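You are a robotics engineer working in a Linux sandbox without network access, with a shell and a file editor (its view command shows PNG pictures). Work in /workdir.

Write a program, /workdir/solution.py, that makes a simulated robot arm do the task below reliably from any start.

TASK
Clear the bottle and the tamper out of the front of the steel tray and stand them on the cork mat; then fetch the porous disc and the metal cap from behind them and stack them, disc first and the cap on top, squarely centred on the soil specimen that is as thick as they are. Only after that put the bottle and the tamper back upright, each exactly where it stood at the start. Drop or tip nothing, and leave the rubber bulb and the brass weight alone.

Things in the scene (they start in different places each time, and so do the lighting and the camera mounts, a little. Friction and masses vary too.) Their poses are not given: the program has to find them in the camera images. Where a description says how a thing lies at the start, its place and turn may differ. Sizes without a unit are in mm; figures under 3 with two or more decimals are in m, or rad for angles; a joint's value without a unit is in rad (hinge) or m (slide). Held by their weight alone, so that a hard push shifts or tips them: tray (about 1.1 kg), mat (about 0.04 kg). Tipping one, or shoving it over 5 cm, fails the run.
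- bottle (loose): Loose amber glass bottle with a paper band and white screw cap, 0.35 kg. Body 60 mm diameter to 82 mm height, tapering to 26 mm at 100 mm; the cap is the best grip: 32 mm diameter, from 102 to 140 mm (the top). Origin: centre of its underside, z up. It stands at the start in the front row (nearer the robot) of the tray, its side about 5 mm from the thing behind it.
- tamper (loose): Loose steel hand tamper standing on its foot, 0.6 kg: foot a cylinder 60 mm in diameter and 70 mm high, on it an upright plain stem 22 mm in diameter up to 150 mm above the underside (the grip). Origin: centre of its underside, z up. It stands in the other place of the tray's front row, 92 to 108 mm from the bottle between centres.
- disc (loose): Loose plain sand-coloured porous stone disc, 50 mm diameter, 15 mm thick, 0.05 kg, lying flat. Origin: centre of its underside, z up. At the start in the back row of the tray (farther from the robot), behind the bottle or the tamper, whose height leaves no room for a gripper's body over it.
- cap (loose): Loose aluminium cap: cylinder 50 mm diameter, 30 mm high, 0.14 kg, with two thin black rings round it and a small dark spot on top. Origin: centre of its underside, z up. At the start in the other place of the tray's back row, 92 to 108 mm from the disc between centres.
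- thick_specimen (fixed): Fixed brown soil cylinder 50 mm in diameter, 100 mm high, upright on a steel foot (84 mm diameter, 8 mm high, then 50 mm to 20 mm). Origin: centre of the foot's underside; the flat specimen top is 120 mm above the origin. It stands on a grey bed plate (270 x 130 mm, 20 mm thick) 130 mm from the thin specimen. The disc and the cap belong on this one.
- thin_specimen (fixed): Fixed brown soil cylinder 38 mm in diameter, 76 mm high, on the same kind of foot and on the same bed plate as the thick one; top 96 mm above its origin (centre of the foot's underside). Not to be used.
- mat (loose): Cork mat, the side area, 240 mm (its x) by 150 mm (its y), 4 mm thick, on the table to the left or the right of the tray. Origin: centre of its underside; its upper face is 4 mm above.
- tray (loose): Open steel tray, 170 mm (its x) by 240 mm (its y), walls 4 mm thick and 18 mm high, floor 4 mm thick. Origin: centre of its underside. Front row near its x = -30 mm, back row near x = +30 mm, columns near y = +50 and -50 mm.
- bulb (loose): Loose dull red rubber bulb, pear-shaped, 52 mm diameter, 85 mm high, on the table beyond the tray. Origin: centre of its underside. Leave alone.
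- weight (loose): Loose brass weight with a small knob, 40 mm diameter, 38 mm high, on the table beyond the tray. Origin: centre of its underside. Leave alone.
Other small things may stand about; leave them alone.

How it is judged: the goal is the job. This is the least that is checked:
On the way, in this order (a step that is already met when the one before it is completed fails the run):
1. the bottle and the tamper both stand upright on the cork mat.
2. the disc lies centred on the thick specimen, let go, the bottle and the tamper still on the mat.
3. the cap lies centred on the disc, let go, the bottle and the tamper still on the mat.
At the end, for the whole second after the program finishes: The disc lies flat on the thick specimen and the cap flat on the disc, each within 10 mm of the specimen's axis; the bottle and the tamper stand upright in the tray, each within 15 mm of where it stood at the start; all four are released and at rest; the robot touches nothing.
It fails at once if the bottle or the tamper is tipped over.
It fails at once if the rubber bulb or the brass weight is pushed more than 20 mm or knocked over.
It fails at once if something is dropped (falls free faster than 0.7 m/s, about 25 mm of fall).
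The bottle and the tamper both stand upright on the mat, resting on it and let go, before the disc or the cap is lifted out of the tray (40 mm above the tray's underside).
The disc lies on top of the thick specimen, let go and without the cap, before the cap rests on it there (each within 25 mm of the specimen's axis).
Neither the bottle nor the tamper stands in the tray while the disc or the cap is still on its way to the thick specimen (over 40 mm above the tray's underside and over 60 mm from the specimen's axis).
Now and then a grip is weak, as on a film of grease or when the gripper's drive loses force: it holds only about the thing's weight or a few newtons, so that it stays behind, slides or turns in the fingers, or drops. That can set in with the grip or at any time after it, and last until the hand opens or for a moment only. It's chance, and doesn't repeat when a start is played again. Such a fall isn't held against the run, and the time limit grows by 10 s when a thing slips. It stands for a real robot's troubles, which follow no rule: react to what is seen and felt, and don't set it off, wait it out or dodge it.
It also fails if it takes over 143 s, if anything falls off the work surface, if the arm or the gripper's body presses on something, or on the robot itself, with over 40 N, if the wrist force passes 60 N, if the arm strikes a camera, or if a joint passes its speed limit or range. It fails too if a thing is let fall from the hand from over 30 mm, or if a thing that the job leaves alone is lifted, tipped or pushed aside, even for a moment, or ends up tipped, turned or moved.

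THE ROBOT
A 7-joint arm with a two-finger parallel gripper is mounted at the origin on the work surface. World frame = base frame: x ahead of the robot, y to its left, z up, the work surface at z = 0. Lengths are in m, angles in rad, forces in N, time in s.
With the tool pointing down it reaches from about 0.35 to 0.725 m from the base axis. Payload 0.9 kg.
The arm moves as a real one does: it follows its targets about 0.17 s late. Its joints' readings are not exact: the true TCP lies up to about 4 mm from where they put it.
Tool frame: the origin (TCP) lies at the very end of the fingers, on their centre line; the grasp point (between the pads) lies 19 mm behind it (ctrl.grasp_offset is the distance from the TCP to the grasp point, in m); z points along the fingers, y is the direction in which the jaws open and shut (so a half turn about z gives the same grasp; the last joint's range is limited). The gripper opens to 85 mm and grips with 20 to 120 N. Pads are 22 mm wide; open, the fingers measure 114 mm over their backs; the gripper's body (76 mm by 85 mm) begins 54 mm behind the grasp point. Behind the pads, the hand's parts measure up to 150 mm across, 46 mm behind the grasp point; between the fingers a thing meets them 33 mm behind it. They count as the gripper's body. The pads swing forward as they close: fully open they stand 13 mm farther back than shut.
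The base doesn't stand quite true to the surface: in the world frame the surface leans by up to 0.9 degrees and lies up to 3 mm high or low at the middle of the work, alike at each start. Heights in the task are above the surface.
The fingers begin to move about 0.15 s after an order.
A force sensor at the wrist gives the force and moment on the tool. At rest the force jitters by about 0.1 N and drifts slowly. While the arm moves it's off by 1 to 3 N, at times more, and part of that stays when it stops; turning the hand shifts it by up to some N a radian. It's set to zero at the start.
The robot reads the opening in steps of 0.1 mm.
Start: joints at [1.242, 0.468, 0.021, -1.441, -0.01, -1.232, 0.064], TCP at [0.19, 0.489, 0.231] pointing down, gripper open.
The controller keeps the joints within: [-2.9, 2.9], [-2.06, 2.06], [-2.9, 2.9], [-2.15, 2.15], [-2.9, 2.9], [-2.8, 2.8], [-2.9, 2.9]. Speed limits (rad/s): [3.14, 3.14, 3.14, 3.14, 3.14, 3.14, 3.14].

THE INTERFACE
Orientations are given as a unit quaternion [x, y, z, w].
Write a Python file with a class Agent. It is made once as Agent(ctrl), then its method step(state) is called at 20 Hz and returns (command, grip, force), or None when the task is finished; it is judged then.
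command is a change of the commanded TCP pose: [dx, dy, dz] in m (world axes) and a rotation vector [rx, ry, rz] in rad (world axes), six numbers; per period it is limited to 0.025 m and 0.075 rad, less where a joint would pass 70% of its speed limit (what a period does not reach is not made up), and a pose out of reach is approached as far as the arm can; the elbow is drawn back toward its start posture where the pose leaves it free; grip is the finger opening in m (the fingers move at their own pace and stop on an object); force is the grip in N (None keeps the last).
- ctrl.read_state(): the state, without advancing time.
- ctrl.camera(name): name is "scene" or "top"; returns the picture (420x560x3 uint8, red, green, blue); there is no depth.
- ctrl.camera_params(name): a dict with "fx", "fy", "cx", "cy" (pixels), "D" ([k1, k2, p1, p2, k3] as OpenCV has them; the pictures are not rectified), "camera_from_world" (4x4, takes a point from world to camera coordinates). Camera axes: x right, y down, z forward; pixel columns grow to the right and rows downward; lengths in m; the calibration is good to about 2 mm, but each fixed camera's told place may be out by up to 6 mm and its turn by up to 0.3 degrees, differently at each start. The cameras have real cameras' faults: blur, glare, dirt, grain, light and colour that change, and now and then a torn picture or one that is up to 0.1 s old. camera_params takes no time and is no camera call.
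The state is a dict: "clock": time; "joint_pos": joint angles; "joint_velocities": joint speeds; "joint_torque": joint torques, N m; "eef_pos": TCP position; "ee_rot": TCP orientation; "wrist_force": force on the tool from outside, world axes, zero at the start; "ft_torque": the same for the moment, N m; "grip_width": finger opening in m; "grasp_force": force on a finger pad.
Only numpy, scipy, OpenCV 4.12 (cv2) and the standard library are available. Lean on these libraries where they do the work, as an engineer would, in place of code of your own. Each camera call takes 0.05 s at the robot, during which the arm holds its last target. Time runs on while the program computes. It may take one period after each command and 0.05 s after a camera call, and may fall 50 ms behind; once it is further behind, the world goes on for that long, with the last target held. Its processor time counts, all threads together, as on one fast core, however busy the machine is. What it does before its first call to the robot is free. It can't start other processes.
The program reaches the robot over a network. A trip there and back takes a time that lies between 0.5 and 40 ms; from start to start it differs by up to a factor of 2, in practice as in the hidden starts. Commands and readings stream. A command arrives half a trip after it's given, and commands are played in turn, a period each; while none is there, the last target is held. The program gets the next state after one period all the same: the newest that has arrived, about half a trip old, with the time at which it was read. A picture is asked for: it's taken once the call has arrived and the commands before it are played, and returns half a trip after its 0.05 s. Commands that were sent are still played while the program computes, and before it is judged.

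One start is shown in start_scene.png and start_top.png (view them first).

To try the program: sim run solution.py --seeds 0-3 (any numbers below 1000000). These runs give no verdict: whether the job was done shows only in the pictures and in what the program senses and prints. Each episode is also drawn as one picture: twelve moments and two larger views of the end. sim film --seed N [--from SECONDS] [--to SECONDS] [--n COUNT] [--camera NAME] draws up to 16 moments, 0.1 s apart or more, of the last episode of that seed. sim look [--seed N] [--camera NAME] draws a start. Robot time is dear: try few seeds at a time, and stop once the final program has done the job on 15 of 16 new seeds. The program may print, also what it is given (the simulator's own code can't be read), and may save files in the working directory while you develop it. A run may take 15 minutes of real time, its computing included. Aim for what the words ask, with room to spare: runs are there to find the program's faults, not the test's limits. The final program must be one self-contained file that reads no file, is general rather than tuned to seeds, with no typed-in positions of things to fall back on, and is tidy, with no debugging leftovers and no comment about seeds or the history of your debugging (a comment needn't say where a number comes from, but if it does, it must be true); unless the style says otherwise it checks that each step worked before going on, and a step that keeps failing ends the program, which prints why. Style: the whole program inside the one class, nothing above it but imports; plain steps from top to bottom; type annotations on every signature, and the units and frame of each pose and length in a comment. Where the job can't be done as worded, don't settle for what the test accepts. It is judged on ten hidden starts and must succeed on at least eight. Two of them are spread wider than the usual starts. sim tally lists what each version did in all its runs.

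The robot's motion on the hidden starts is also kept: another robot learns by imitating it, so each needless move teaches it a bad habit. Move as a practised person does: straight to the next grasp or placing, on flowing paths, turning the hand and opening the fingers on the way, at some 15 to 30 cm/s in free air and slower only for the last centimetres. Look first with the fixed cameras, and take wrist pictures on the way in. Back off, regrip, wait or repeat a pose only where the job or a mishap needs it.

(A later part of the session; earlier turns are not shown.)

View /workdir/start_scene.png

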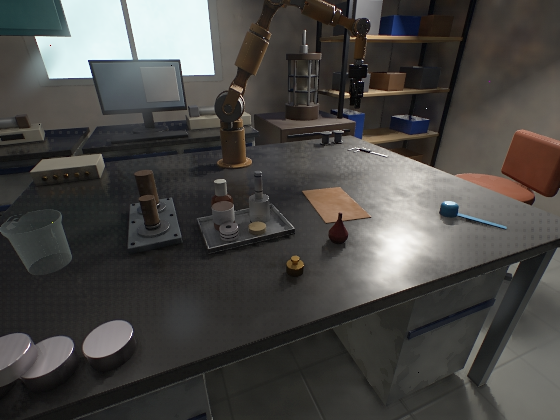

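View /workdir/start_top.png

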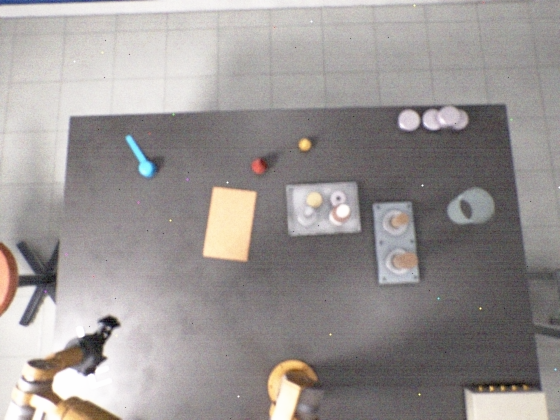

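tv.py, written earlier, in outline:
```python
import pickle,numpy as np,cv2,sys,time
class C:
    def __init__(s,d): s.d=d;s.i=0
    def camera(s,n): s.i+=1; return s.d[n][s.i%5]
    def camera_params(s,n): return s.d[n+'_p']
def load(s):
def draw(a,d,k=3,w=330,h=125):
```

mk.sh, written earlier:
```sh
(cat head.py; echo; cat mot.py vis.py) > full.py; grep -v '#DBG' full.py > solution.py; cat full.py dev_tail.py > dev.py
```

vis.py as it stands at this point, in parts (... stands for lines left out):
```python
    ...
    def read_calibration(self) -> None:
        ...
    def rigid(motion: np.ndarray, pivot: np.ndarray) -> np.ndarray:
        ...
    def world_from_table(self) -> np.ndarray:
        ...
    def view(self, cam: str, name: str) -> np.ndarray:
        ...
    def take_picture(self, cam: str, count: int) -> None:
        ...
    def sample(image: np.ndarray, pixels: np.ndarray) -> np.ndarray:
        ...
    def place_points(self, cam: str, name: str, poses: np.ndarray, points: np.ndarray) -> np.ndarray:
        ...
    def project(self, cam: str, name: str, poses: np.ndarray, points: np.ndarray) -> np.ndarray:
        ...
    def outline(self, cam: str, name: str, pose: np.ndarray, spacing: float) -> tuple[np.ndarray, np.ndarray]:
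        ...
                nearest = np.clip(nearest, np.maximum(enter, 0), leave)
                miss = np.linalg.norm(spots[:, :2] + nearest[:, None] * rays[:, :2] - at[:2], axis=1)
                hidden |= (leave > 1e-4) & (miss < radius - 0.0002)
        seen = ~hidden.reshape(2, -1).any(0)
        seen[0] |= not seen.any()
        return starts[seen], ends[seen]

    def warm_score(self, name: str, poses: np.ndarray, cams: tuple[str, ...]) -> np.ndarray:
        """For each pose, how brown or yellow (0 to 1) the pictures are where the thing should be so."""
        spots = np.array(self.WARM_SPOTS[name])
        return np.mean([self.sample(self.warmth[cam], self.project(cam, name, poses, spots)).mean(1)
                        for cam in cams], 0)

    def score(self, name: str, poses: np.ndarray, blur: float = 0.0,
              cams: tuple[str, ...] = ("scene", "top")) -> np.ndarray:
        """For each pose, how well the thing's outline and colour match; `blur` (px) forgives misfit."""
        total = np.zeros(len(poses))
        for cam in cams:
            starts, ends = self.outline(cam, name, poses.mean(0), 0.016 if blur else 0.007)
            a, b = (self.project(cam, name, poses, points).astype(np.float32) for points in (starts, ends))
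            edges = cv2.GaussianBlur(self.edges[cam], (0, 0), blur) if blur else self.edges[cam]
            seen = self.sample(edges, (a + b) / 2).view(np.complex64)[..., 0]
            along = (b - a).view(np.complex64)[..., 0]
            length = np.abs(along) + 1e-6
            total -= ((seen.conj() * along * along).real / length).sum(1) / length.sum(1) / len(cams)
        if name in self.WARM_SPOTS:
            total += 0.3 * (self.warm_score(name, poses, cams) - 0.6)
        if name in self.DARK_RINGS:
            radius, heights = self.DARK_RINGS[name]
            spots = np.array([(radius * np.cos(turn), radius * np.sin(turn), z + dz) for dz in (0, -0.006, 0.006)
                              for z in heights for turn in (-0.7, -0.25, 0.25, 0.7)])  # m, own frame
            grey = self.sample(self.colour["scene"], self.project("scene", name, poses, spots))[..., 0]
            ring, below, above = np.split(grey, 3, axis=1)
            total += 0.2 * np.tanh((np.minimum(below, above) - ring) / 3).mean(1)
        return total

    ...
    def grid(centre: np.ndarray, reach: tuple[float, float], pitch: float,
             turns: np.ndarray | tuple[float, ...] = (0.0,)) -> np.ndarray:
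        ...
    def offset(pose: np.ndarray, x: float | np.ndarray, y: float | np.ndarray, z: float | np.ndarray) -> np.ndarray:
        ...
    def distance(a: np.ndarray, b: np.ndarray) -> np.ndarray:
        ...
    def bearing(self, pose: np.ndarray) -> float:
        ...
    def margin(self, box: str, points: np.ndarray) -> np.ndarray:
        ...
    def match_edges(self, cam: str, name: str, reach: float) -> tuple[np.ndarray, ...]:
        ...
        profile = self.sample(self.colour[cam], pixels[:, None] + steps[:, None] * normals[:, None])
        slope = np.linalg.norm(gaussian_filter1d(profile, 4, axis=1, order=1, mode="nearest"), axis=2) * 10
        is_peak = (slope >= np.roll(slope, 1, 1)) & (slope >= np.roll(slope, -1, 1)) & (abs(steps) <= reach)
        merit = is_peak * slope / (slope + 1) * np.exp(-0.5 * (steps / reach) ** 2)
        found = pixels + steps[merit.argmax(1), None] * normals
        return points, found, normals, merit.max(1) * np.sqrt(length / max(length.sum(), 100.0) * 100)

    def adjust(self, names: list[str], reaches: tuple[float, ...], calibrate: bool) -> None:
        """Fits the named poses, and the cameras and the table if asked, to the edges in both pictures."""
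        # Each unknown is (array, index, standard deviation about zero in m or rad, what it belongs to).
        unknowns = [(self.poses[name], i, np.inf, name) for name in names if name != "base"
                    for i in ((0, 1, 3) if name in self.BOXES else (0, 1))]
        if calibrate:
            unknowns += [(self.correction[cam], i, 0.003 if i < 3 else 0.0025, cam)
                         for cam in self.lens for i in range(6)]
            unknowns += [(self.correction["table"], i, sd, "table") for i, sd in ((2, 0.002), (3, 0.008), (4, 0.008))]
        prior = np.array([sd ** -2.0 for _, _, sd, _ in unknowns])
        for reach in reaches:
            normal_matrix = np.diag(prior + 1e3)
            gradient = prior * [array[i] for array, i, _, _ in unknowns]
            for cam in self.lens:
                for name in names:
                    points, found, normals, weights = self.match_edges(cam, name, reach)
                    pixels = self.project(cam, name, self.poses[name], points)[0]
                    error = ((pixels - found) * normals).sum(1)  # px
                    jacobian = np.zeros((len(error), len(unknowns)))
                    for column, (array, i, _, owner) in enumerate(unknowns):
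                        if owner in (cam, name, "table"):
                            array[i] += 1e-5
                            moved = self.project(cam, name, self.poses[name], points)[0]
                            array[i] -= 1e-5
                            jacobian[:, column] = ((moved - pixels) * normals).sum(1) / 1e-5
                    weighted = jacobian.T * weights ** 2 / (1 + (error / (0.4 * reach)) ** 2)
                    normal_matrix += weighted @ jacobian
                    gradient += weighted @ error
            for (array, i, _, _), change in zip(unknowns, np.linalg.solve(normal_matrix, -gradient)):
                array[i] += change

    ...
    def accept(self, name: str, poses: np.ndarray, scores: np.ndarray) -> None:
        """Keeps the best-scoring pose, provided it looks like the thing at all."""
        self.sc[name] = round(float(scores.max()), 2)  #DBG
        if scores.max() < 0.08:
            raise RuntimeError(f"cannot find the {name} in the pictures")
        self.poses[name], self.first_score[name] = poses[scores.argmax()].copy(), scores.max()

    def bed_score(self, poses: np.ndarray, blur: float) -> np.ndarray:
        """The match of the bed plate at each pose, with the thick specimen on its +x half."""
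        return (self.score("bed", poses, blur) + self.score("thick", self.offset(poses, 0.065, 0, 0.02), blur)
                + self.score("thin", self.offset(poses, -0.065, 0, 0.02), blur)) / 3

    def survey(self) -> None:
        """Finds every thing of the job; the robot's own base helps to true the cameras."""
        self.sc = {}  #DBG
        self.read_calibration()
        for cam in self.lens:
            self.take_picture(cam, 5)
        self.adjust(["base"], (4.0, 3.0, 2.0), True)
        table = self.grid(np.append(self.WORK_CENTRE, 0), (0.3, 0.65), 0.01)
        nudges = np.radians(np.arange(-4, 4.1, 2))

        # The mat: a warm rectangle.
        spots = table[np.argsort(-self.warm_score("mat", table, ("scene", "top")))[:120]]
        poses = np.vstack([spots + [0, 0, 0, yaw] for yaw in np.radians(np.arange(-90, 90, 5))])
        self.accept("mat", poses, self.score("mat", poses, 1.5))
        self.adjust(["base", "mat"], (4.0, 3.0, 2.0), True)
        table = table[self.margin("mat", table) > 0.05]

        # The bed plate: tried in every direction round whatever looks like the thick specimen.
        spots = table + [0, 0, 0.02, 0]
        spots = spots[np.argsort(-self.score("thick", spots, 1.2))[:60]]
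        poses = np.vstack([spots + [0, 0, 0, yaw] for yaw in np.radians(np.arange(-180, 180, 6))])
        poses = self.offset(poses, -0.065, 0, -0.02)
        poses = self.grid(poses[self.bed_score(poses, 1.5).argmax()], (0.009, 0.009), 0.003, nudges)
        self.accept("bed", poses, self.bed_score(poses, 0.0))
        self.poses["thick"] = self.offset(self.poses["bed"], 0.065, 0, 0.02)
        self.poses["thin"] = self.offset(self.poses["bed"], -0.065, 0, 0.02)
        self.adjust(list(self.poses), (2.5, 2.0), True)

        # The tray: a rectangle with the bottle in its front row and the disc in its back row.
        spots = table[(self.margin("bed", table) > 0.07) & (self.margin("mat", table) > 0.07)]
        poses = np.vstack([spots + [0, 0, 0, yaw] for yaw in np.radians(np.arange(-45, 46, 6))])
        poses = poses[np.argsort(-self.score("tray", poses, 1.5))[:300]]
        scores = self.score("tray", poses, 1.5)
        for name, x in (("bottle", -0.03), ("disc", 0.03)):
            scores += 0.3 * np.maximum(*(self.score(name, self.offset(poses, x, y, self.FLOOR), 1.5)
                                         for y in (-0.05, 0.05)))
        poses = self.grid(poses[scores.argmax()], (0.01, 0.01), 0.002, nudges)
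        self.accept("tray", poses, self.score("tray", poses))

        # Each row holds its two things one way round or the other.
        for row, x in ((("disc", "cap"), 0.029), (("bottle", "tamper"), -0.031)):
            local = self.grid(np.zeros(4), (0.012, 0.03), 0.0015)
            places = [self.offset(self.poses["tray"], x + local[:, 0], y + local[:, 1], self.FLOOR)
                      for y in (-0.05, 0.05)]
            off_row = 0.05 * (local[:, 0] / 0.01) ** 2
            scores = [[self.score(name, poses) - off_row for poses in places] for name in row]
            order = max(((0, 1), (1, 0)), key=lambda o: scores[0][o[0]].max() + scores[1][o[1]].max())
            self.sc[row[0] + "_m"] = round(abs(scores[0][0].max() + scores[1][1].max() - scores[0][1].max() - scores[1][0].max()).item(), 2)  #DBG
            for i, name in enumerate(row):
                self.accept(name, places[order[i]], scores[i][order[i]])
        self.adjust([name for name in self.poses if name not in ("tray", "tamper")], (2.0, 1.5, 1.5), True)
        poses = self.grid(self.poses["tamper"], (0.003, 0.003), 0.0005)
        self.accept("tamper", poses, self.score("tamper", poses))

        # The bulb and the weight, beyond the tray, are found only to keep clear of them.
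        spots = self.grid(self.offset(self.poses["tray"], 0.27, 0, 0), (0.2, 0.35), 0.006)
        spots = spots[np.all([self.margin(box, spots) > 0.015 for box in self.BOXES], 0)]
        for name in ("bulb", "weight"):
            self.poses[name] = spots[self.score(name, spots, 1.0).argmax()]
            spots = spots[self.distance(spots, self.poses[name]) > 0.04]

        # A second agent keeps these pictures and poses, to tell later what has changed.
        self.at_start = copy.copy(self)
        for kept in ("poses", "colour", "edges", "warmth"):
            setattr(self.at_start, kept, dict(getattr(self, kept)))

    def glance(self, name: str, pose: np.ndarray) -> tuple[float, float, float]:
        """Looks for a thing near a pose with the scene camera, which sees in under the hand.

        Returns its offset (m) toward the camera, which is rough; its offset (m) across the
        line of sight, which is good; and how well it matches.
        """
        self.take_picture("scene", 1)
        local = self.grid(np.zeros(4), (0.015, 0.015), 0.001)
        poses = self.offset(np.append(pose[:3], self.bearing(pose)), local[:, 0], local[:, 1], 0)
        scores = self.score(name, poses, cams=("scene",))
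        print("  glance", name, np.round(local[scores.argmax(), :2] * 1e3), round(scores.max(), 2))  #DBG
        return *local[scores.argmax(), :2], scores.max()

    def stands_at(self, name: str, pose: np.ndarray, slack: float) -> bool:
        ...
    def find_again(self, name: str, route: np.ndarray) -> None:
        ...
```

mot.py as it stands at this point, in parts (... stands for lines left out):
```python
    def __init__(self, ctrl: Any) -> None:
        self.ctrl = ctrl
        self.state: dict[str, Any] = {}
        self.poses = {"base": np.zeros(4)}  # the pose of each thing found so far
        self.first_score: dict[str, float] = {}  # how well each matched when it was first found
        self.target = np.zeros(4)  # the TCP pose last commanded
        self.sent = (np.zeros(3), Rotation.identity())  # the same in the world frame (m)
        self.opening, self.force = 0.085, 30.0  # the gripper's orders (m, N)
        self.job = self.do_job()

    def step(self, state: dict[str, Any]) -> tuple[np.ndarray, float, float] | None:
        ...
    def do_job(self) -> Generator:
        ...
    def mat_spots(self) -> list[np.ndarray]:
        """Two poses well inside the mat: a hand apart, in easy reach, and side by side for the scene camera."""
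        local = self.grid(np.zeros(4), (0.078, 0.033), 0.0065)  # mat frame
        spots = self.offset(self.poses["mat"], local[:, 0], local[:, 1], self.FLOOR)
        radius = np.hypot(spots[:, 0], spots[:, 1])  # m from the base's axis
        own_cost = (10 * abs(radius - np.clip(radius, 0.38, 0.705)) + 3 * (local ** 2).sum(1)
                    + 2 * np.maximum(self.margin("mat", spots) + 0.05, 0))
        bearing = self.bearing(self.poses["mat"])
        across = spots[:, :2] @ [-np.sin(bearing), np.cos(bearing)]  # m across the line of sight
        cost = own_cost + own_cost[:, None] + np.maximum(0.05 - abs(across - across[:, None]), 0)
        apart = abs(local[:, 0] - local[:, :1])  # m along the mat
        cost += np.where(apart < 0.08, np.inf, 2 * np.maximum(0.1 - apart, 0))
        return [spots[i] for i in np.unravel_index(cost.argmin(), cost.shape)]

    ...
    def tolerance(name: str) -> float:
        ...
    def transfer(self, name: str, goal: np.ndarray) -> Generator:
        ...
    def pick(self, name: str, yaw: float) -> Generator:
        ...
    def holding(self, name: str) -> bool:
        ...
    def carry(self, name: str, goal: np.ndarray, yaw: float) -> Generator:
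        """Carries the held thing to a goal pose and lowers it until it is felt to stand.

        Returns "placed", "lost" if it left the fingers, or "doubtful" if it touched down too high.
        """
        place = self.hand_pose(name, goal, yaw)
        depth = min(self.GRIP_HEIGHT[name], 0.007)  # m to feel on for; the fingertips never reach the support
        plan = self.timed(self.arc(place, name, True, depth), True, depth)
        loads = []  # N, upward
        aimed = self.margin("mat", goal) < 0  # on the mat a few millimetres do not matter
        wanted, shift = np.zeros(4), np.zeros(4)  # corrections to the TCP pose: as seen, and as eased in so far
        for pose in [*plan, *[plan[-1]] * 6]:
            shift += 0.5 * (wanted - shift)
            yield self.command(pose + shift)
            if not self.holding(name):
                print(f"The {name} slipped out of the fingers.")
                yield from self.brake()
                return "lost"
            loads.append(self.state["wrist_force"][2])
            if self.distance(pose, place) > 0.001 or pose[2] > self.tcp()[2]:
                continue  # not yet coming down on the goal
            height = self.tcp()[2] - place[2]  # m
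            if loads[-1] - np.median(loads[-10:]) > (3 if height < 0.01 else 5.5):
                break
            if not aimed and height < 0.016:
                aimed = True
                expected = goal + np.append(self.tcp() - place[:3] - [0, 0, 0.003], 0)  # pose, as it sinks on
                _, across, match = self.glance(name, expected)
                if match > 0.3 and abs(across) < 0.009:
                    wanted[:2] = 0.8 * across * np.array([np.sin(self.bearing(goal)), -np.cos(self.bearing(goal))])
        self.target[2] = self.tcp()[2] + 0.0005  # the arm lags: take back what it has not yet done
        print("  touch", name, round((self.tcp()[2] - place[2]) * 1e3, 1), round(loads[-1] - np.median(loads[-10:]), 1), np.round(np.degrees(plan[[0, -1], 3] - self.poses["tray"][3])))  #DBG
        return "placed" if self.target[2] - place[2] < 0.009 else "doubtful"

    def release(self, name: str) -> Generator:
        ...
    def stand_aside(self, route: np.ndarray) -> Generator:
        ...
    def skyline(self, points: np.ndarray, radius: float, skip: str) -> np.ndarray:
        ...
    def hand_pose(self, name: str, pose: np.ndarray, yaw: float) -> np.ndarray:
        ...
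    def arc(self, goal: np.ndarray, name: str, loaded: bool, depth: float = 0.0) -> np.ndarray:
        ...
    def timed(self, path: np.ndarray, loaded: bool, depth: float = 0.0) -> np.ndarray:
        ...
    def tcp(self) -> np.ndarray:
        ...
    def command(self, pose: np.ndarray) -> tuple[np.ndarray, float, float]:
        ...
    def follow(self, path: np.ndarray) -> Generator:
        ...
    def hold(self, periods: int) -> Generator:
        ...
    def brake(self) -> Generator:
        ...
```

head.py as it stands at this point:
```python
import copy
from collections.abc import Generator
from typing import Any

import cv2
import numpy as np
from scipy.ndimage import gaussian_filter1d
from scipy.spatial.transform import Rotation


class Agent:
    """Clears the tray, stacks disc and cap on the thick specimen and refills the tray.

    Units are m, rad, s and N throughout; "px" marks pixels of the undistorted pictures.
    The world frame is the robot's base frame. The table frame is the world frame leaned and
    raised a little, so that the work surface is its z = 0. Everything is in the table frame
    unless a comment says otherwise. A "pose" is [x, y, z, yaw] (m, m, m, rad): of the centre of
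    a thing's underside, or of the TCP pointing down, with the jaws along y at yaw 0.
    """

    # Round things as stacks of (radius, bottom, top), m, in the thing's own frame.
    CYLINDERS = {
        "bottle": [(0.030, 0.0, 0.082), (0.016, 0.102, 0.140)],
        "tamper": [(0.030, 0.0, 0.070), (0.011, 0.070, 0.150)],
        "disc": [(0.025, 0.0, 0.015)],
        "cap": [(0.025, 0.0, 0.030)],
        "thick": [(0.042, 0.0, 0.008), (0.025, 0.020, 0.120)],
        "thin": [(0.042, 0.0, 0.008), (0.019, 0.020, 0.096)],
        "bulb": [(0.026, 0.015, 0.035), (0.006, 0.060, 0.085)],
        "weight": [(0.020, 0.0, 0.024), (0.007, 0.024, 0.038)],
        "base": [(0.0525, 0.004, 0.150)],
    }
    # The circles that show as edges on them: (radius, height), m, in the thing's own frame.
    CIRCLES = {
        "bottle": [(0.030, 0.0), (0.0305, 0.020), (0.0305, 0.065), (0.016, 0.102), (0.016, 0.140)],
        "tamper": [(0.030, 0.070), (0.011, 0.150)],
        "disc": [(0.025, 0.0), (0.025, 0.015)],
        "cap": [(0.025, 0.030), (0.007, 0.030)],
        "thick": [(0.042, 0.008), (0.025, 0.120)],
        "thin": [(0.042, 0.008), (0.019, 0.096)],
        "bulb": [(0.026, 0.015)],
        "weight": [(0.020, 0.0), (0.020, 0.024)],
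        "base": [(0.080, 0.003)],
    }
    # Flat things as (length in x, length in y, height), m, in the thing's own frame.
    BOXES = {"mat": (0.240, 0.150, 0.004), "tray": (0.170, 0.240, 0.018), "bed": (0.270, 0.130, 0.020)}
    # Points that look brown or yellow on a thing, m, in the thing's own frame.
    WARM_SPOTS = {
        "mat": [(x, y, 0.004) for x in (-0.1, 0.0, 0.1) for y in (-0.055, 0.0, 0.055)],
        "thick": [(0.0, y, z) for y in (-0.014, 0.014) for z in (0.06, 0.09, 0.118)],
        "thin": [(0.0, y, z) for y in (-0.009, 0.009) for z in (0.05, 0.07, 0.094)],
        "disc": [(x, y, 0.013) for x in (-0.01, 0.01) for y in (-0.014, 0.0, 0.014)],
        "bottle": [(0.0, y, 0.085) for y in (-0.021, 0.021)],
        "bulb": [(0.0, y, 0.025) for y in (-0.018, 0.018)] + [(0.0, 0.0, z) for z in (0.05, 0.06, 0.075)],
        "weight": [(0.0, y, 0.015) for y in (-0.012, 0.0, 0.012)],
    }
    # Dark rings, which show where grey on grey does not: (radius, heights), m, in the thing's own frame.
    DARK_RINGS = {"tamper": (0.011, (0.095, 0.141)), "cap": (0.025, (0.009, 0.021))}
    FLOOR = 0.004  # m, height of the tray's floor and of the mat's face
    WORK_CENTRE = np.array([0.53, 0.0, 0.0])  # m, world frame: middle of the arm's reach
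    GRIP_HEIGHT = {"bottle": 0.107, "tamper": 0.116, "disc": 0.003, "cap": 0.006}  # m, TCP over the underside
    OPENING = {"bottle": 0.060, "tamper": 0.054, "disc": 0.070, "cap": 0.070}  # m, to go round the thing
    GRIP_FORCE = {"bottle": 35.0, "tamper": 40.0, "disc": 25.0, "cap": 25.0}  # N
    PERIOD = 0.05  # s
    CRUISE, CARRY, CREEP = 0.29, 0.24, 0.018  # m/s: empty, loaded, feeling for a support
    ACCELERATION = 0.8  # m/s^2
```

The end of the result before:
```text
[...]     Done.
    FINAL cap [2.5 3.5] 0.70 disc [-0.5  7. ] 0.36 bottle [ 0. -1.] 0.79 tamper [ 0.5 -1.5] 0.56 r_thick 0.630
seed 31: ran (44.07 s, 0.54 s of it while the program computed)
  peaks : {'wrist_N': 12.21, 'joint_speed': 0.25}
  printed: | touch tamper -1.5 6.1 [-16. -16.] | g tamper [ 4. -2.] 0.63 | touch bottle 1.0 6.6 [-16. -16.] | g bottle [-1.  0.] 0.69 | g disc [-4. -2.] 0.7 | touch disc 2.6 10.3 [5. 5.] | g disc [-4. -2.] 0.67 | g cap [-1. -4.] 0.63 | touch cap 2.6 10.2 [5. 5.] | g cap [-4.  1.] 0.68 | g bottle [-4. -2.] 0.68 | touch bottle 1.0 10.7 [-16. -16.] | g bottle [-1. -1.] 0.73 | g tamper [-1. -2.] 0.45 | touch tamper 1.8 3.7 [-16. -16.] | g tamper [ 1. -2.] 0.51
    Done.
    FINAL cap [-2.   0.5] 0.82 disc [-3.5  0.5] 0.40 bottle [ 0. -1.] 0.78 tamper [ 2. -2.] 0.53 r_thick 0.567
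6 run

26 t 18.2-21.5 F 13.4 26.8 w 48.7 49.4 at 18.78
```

```bash
cd /workdir; OMP_NUM_THREADS=1 python3 tv.py 118 111 116 105 114
```

View /workdir/o0.png

```text
118 0.6s [0.13, 0.1, 0.6, 0.6, 0.41, 0.65, 0.58, 0.54, 0.41] tab [-1.  -0.4  5. ] [-28.7  55.8] [-26.1 -45.1] [27.5 54.4] [ 30.7 -55.3] [72.3  0.6] [-60.2  -3.7]
       [-1.1 -0.4  1.5  2.2 -2.6 -0.7] [-1.   0.6 -2.8 -1.  -0.1  2.2] [552. -68.   0.  -7.] [ 443.4 -348.3    0.     7.2] [748.   55.4]
111 0.6s [0.83, 0.63, 0.63, 0.87, 0.74, 0.71, 0.7, 0.59, 0.43] tab [-1.3 -3.   6. ] [-32.1 -45. ] [-32.  53.] [29.  16.2] [ 31.7 -64.9] [64.8  0.9] [-64.5   1.2]
       [ 1.9 -0.4  0.5  3.  -0.7 -0.7] [ 1.8 -0.7 -3.7  0.2  2.9  1.9] [478. -62.   0.   3.] [ 439.5 -367.9    0.     3.7] [387.3 255.4]
116 0.5s [0.46, 0.56, 0.62, 0.76, 0.51, 0.66, 0.71, 0.59, 0.37] tab [-1.2 -2.   8.9] [-31.6  52.7] [-29.  -53.1] [ 29.  -49.5] [28.8 48. ] [65.4  1.1] [-63.8   0.8]
       [ 2.3  0.4 -0.9  2.  -0.2  1.5] [-1.9  1.4 -2.9 -1.4 -2.5  2.3] [570. -40.   0.  11.] [548.5 258.    0.   -5.9] [ 459.4 -374.4]
105 0.5s [0.57, 0.58, 0.7, 0.9, 0.52, 0.71, 0.64, 0.46, 0.35] tab [-0.2  1.5  5.6] [-27.9 -51.9] [-27.5  49. ] [30.5 49.8] [ 33.3 -50.8] [63.7 -0.1] [-65.7  -0.4]
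       [-1.  -3.7 -3.5  5.6 -2.4  1. ] [-5.  -3.6 -1.8  3.7 -4.4  2.6] [592.  36.   0.  -1.] [542.3 314.2   0.    3.8] [ 575.8 -263.4]
114 0.6s [0.78, 0.59, 0.69, 0.94, 0.78, 0.57, 0.68, 0.6, 0.41] tab [-0.1 -0.2  6.5] [-32.4 -53.1] [-30.   49.9] [27.9 26.4] [ 27.2 -67.7] [64.8 -1.2] [-65.3  -0.8]
       [ 2.9 -3.4 -2.5  5.2  0.4  0.8] [ 3.2  1.7 -3.5 -1.5  3.   0.4] [574. -54.   0.   5.] [ 534.2 -362.1    0.    -8.3] [465.4 399.3]
```

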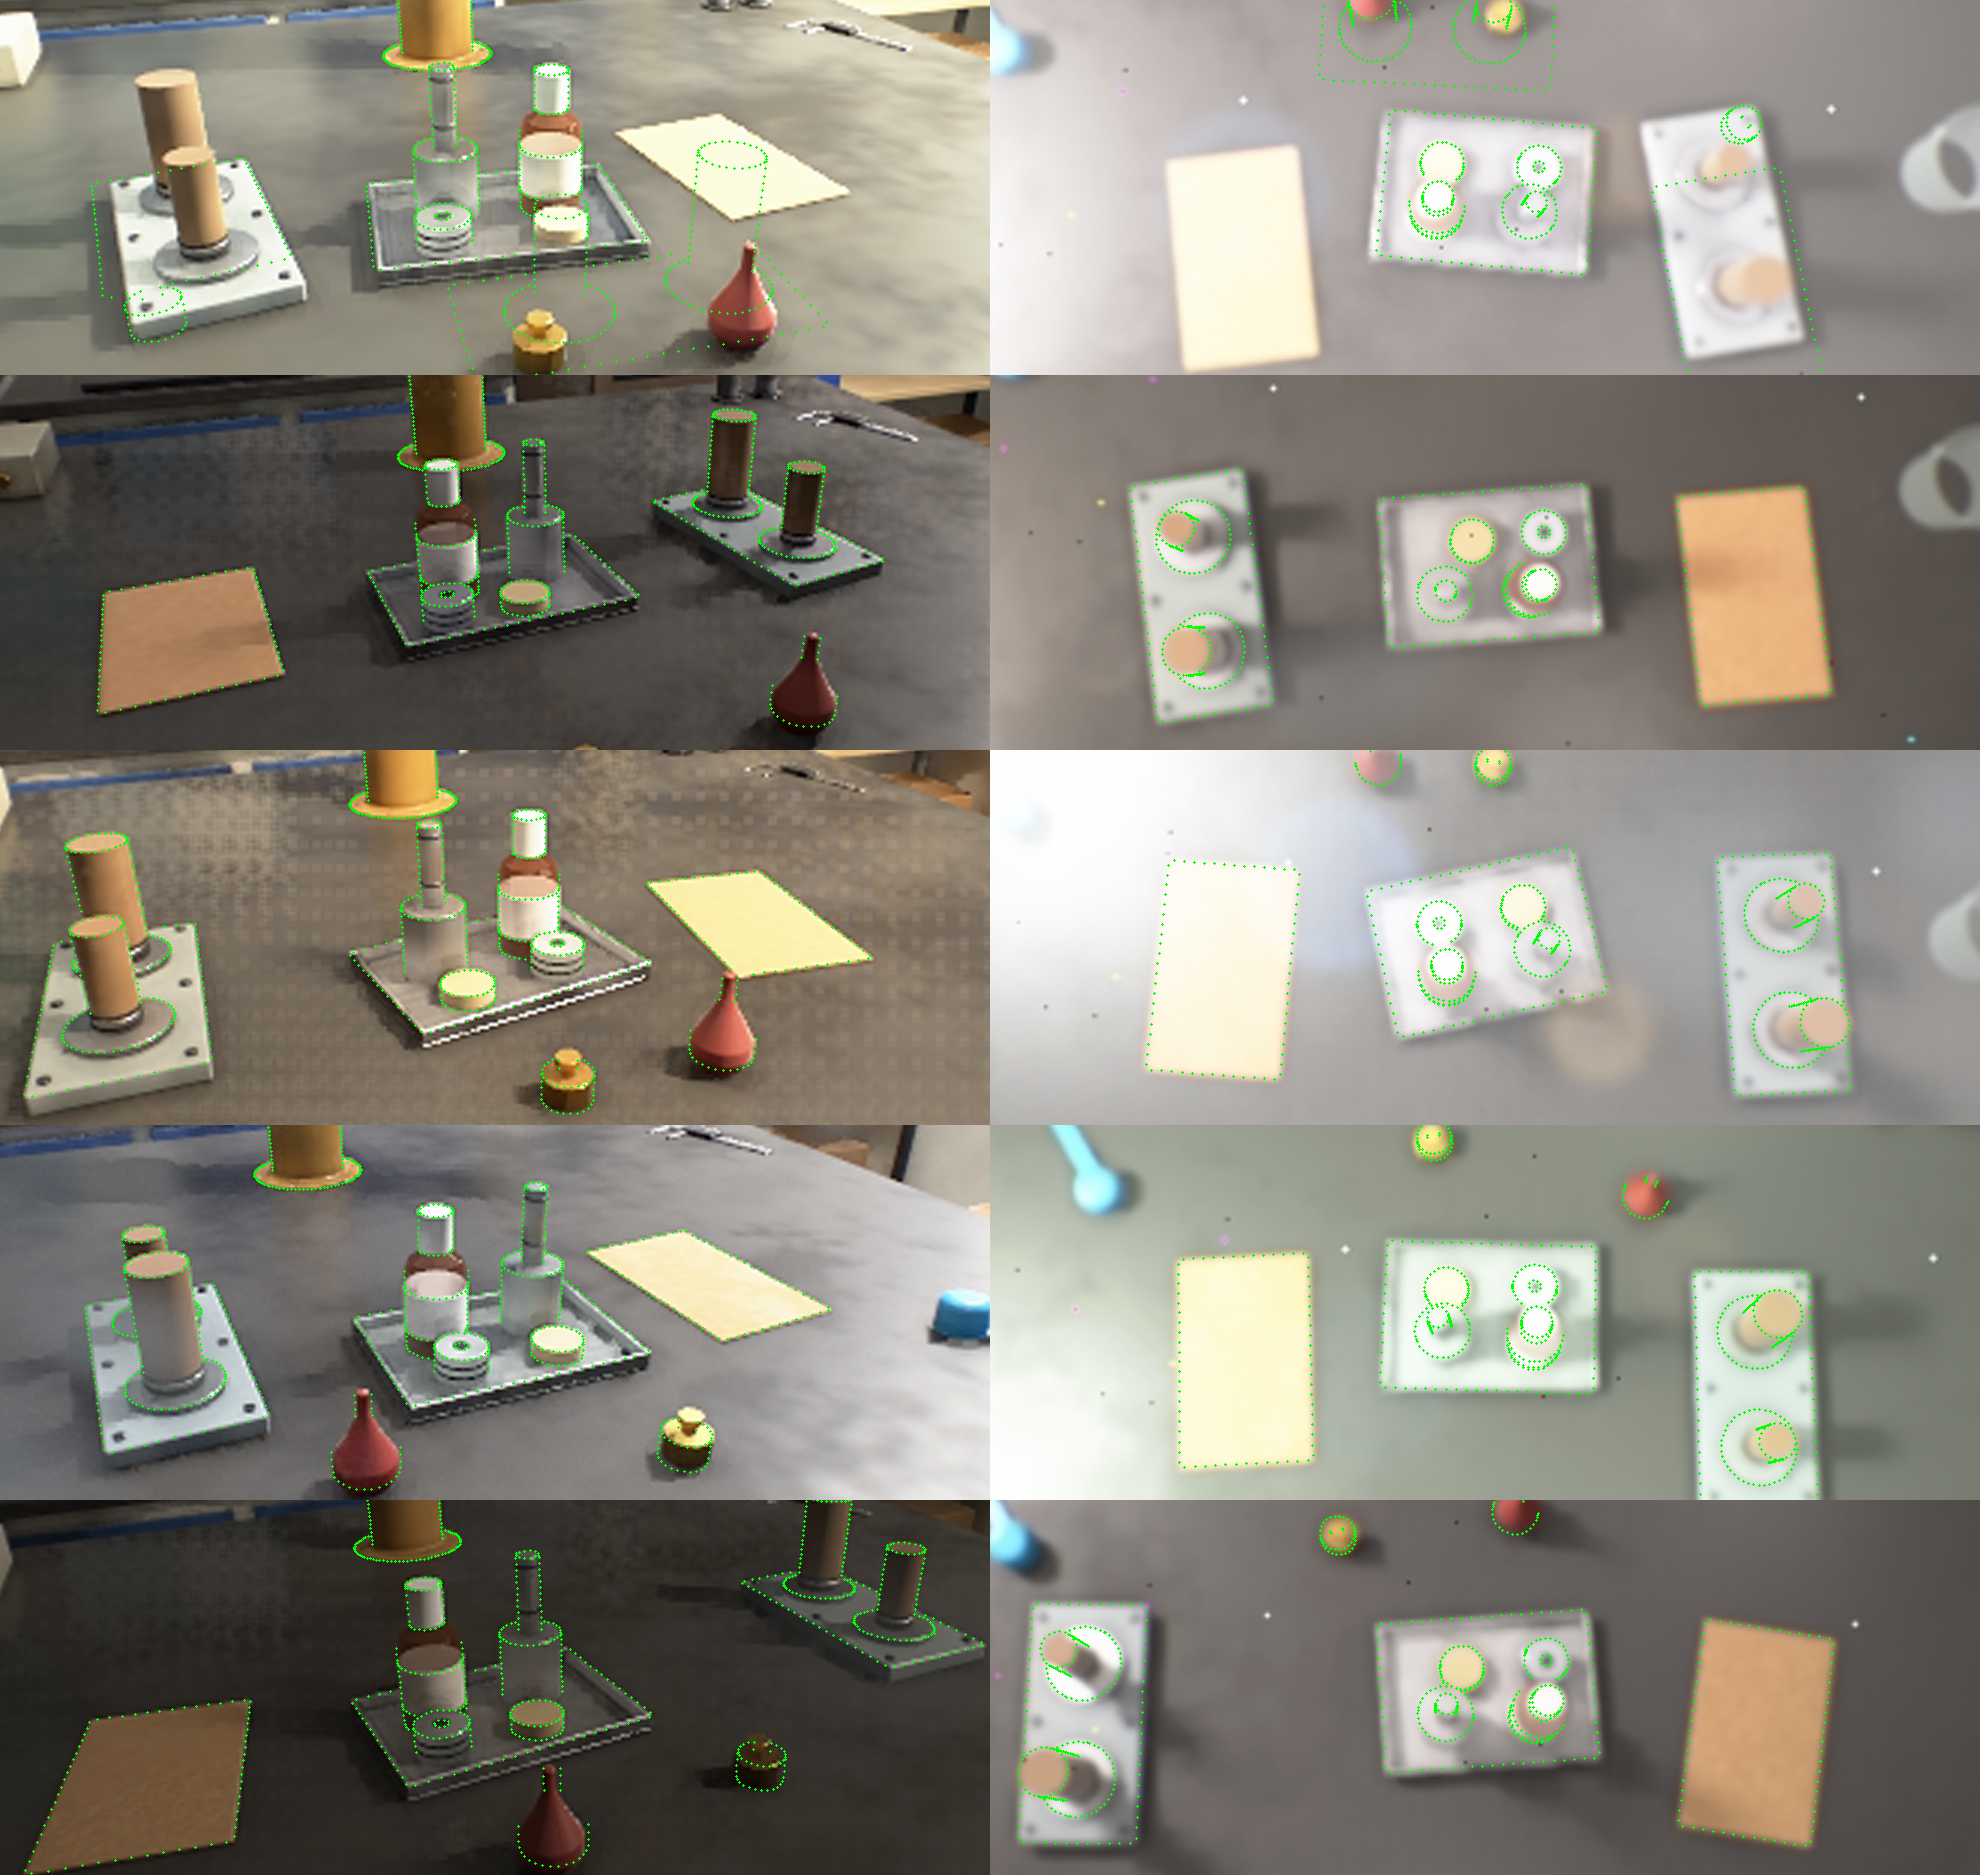

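```bash
cd /workdir; python3 - <<'E'
v=open('vis.py').read()
a=v.index("        # The mat: a warm");b=v.index('        self.accept("mat"')
v=v[:a]+'''        # The mat: found by its outline, since glare can bleach it.
        poses = np.vstack([table[::2] + [0, 0, 0, yaw] for yaw in np.radians(np.arange(-56, 57, 7))])
        poses = np.vstack([self.grid(pose, (0.01, 0.01), 0.005, nudges)
                           for pose in poses[np.argsort(-self.score("mat", poses, 2.0))[:20]]])
'''+v[b:]
v=v.replace('self.score("mat", poses, 1.5))','self.score("mat", poses, 1.0))').replace("scores.max() < 0.08","scores.max() < 0.15")
v=v.replace("(0.012, 0.03), 0.0015)","(0.012, 0.051), 0.0015)").replace("""self.FLOOR)
                      for y in (-0.05, 0.05)]""","""self.FLOOR)
                      for y in (-0.044, 0.044)]""")
a=v.index("    def warm_score");b=v.index("    def score")
v=v[:a]+v[b:]
v=v.replace('''        if name in self.WARM_SPOTS:
            total += 0.3 * (self.warm_score(name, poses, cams) - 0.6)
''','''            if name in self.WARM_SPOTS:
                pixels = self.project(cam, name, poses, np.array(self.WARM_SPOTS[name]))
                total += 0.3 * (self.sample(self.warmth[cam], pixels).mean(1) - 0.6) / len(cams)
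''')
# split the survey into plain steps, with a retry
a=v.index("    def survey");b=v.index("        # The mat: found")
v=v[:a]+'''    def survey(self) -> None:
        """Finds every thing of the job, with fresh pictures if one cannot be made out."""
        self.sc = {}  #DBG
        table = self.grid(np.append(self.WORK_CENTRE, 0), (0.3, 0.65), 0.01)  # poses all over the arm's reach
        for tries_left in (2, 1, 0):
            self.read_calibration()
            for cam in self.lens:
                self.take_picture(cam, 5)
            self.poses = {"base": np.zeros(4)}  # the robot's own base helps to true the cameras
            self.adjust(["base"], (4.0, 3.0, 2.0))
            try:
                self.find_mat(table)
                self.find_specimens(table)
                self.find_tray(table)
                self.find_contents()
                break
            except RuntimeError:
                if not tries_left:
                    raise
        self.find_bystanders()
        # A copy of the agent keeps these pictures and poses, to tell later what has changed.
        self.at_start = copy.copy(self)
        for kept in ("poses", "colour", "edges", "warmth"):
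            setattr(self.at_start, kept, dict(getattr(self, kept)))

'''+v[b:]
a=v.index("        # A second agent");b=v.index("    def glance")
v=v[:a]+v[b:]
import re
for c,sig in(("The mat:","find_mat(self, table: np.ndarray)"),("The bed plate:","find_specimens(self, table: np.ndarray)"),("The tray:","find_tray(self, table: np.ndarray)"),("Each row","find_contents(self)"),("The bulb and","find_bystanders(self)")):
    v=re.sub(r'        # (%s.*)\n'%c,r'    def %s -> None:\n        """\1"""\n'%sig,v)
v=v.replace("The mat: found by its outline, since","Finds the mat among the table's poses, mainly by its outline, since").replace("The bed plate: tried in every direction round whatever looks","Tries the bed plate in every direction round those of the table's poses that look").replace("The tray: a rectangle with the bottle in its front row and the disc in its back row.","Finds among the table's poses a rectangle with the bottle in front and the disc behind.").replace("Each row holds its two things one way round or the other.","Finds the four things in the tray; each row holds its two one way round or the other.").replace("The bulb and the weight, beyond the tray, are found only","Finds the bulb and the weight beyond the tray, only")
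v=v.replace('        table = table[self.margin("mat", table) > 0.05]\n','').replace("spots = table + [0, 0, 0.02, 0]",'spots = table[self.margin("mat", table) > 0.05] + [0, 0, 0.02, 0]').replace("nudges","self.NUDGES").replace("), True)","))")
v=v.replace(", calibrate: bool","").replace("Fits the named poses, and the cameras and the table if asked, to the edges in both pictures.","Fits the named poses, the cameras and the table to the pictures' edges, once for each reach (px).")
v=v.replace('''        if calibrate:
            unknowns += [(self.correction[cam], i, 0.003 if i < 3 else 0.0025, cam)
                         for cam in self.lens for i in range(6)]
            unknowns +=''','''        unknowns += [(self.correction[cam], i, 0.003 if i < 3 else 0.0025, cam)
                     for cam in self.lens for i in range(6)]
        unknowns +=''')
open('vis.py','w').write(v)
h=open('head.py').read();h=h.replace("    GRIP_HEIGHT =","    NUDGES = np.radians([-4, -2, 0, 2, 4])  # rad, the turns tried round a rough yaw\n    GRIP_HEIGHT =");open('head.py','w').write(h)
m=open('mot.py').read()
m=m.replace('self.poses = {"base": np.zeros(4)}','self.poses: dict[str, np.ndarray] = {}')
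m=m.replace('''                    wanted[:2] = 0.8 * across * np.array([np.sin(self.bearing(goal)), -np.cos(self.bearing(goal))])
''','''                    nudge = np.clip(0.8 * across, -0.003, 0.003)  # m; one picture is trusted only so far
                    wanted[:2] = nudge * np.sin(self.bearing(goal)), -nudge * np.cos(self.bearing(goal))
''')
open('mot.py','w').write(m)
E
sh mk.sh
cat > st.py <<'E'
from tv import *
from multiprocessing import Pool
def one(s):
    a,d=load(s);out=[f'{s} {a.t:.2f}s min {min(a.first_score.values()):.2f} mat {a.sc["mat"]}']
    rng=np.random.default_rng(s)
    for gs,gt,ns in((1,1.3,0),(1.7,1.15,0),(.35,1,3),(1,.7,10)):
        e=dict(d)
        for c,g in(('scene',gs),('top',gt)): e[c]=[np.clip(i*float(g)+rng.normal(0,ns,i.shape),0,255).astype(np.uint8) for i in d[c]]
        b=Agent(C(e))
        try:
            b.survey();er={n:a.distance(a.poses[n],b.poses[n])*1e3 for n in('mat','thick','bottle','tamper','disc','cap')};n=max(er,key=er.get);out.append(f'{n} {er[n]:.1f}')
        except RuntimeError as x: out.append(str(x))
    return ' | '.join(out)
print('\n'.join(Pool(4).map(one,list(range(32))+list(range(100,124)))))
E
OMP_NUM_THREADS=1 python3 st.py
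```

```text
0 0.89s min 0.39 mat 0.82 | disc 1.8 | bottle 1.7 | bottle 1.6 | mat 0.4
1 0.77s min 0.30 mat 0.83 | bottle 2.2 | cannot find the disc in the pictures | tamper 1.1 | tamper 1.0
2 0.70s min 0.32 mat 0.89 | cap 1.2 | tamper 0.5 | bottle 1.7 | bottle 1.8
3 0.75s min 0.49 mat 0.88 | bottle 1.1 | bottle 2.6 | tamper 0.5 | tamper 0.7
4 0.92s min 0.40 mat 0.87 | bottle 1.4 | tamper 1.0 | tamper 0.5 | tamper 0.7
5 0.88s min 0.21 mat 0.83 | thick 2.1 | tamper 5.2 | bottle 0.3 | tamper 1.7
6 0.77s min 0.43 mat 0.83 | thick 1.2 | thick 2.5 | thick 0.5 | bottle 1.4
7 0.78s min 0.41 mat 0.84 | cap 2.0 | cap 0.9 | bottle 0.8 | thick 0.6
8 0.91s min 0.45 mat 0.92 | thick 3.5 | thick 1.3 | bottle 0.1 | mat 0.4
9 0.74s min 0.30 mat 0.71 | thick 3.8 | cannot find the disc in the pictures | disc 0.3 | thick 0.9
10 0.73s min 0.36 mat 0.87 | mat 2.1 | mat 1.0 | tamper 0.5 | bottle 0.8
11 0.82s min 0.41 mat 0.81 | thick 10.8 | cannot find the disc in the pictures | thick 0.7 | tamper 2.0
12 0.92s min 0.45 mat 0.9 | bottle 1.1 | tamper 2.2 | tamper 0.5 | tamper 1.1
13 0.73s min 0.33 mat 0.83 | bottle 1.7 | tamper 1.1 | tamper 1.0 | tamper 1.0
14 0.72s min 0.38 mat 0.87 | bottle 2.9 | thick 1.4 | thick 0.2 | bottle 3.5
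15 0.79s min 0.47 mat 0.94 | disc 1.3 | tamper 0.8 | tamper 0.3 | tamper 0.6
16 0.77s min 0.23 mat 0.86 | cap 1.4 | cap 1.0 | cannot find the tamper in the pictures | cannot find the tamper in the pictures
17 0.72s min 0.53 mat 0.91 | thick 5.5 | thick 4.4 | thick 0.3 | tamper 1.1
18 0.78s min 0.28 mat 0.84 | thick 5.6 | bottle 3.1 | thick 1.0 | thick 1.6
19 0.84s min 0.46 mat 0.9 | thick 1.3 | tamper 1.5 | tamper 0.3 | tamper 1.1
20 0.72s min 0.46 mat 0.91 | thick 1.2 | tamper 1.0 | tamper 0.5 | bottle 0.8
21 0.81s min 0.47 mat 0.95 | thick 4.1 | thick 1.9 | tamper 0.8 | disc 0.8
22 0.71s min 0.49 mat 0.89 | tamper 3.2 | bottle 1.7 | tamper 1.1 | thick 0.8
23 0.73s min 0.52 mat 0.91 | bottle 2.2 | mat 0.5 | tamper 0.3 | disc 1.0
24 0.66s min 0.45 mat 0.86 | bottle 1.2 | tamper 0.7 | tamper 1.1 | thick 1.3
25 0.70s min 0.34 mat 0.82 | bottle 1.0 | bottle 1.1 | bottle 0.2 | bottle 0.6
26 0.72s min 0.46 mat 0.89 | bottle 1.6 | thick 1.3 | tamper 0.6 | thick 0.5
27 0.72s min 0.56 mat 0.7 | bottle 4.3 | bottle 4.3 | tamper 0.5 | bottle 1.7
28 0.67s min 0.48 mat 0.8 | cap 1.5 | bottle 2.0 | tamper 0.5 | tamper 1.1
29 0.74s min 0.41 mat 0.75 | mat 1.4 | disc 0.9 | bottle 0.3 | thick 0.6
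30 0.75s min 0.45 mat 0.95 | disc 4.1 | tamper 0.7 | tamper 0.5 | bottle 0.6
31 0.89s min 0.44 mat 0.83 | tamper 1.4 | tamper 0.5 | tamper 0.5 | tamper 0.7
100 0.84s min 0.38 mat 0.87 | bottle 1.9 | thick 1.9 | tamper 0.6 | tamper 0.6
101 0.70s min 0.55 mat 0.78 | mat 2.2 | bottle 2.1 | tamper 1.0 | tamper 1.6
102 0.67s min 0.51 mat 0.86 | mat 2.2 | cap 1.1 | tamper 0.5 | thick 0.6
103 0.66s min 0.48 mat 0.92 | bottle 1.7 | cap 2.0 | tamper 0.7 | thick 1.1
104 0.70s min 0.30 mat 0.91 | thick 5.3 | thick 2.2 | tamper 1.1 | tamper 1.0
105 0.69s min 0.35 mat 0.64 | thick 1.7 | cannot find the disc in the pictures | tamper 0.7 | mat 1.0
106 0.68s min 0.36 mat 0.94 | thick 2.0 | tamper 2.1 | bottle 1.0 | bottle 1.0
107 0.74s min 0.49 mat 0.68 | bottle 5.2 | bottle 3.2 | mat 0.3 | tamper 0.5
108 0.72s min 0.37 mat 0.76 | mat 2.3 | cap 1.3 | bottle 1.4 | tamper 0.5
109 0.66s min 0.52 mat 0.94 | bottle 1.5 | tamper 2.0 | tamper 0.5 | mat 0.5
110 0.72s min 0.48 mat 0.75 | bottle 1.7 | tamper 14.7 | bottle 0.4 | bottle 0.9
111 0.74s min 0.43 mat 0.91 | disc 1.7 | disc 0.7 | disc 0.3 | tamper 1.1
112 0.74s min 0.50 mat 0.89 | thick 3.5 | bottle 0.9 | tamper 0.6 | tamper 1.6
113 0.64s min 0.41 mat 0.89 | tamper 1.1 | mat 0.6 | bottle 0.3 | thick 1.4
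114 0.65s min 0.41 mat 0.9 | disc 1.3 | disc 0.3 | mat 0.2 | tamper 0.5
115 0.62s min 0.30 mat 0.79 | mat 1.4 | bottle 1.0 | cannot find the tamper in the pictures | cannot find the tamper in the pictures
116 0.73s min 0.37 mat 0.55 | disc 4.3 | cannot find the disc in the pictures | tamper 0.7 | thick 0.6
117 0.72s min 0.44 mat 0.85 | cap 0.8 | cap 0.5 | bottle 0.2 | cap 0.5
118 0.70s min 0.43 mat 0.56 | thick 4.8 | cannot find the disc in the pictures | tamper 0.5 | mat 1.1
119 0.80s min 0.40 mat 0.87 | disc 3.1 | cannot find the disc in the pictures | bottle 3.2 | bottle 1.7
120 0.71s min 0.41 mat 0.91 | thick 2.2 | cap 1.3 | tamper 0.7 | thick 0.6
121 0.71s min 0.37 mat 0.9 | bottle 1.7 | bottle 0.7 | tamper 0.5 | tamper 0.7
122 0.73s min 0.39 mat 0.92 | thick 1.8 | tamper 2.7 | tamper 1.0 | tamper 0.8
123 0.72s min 0.36 mat 0.87 | mat 1.1 | tamper 1.0 | tamper 1.1 | bottle 0.7
```

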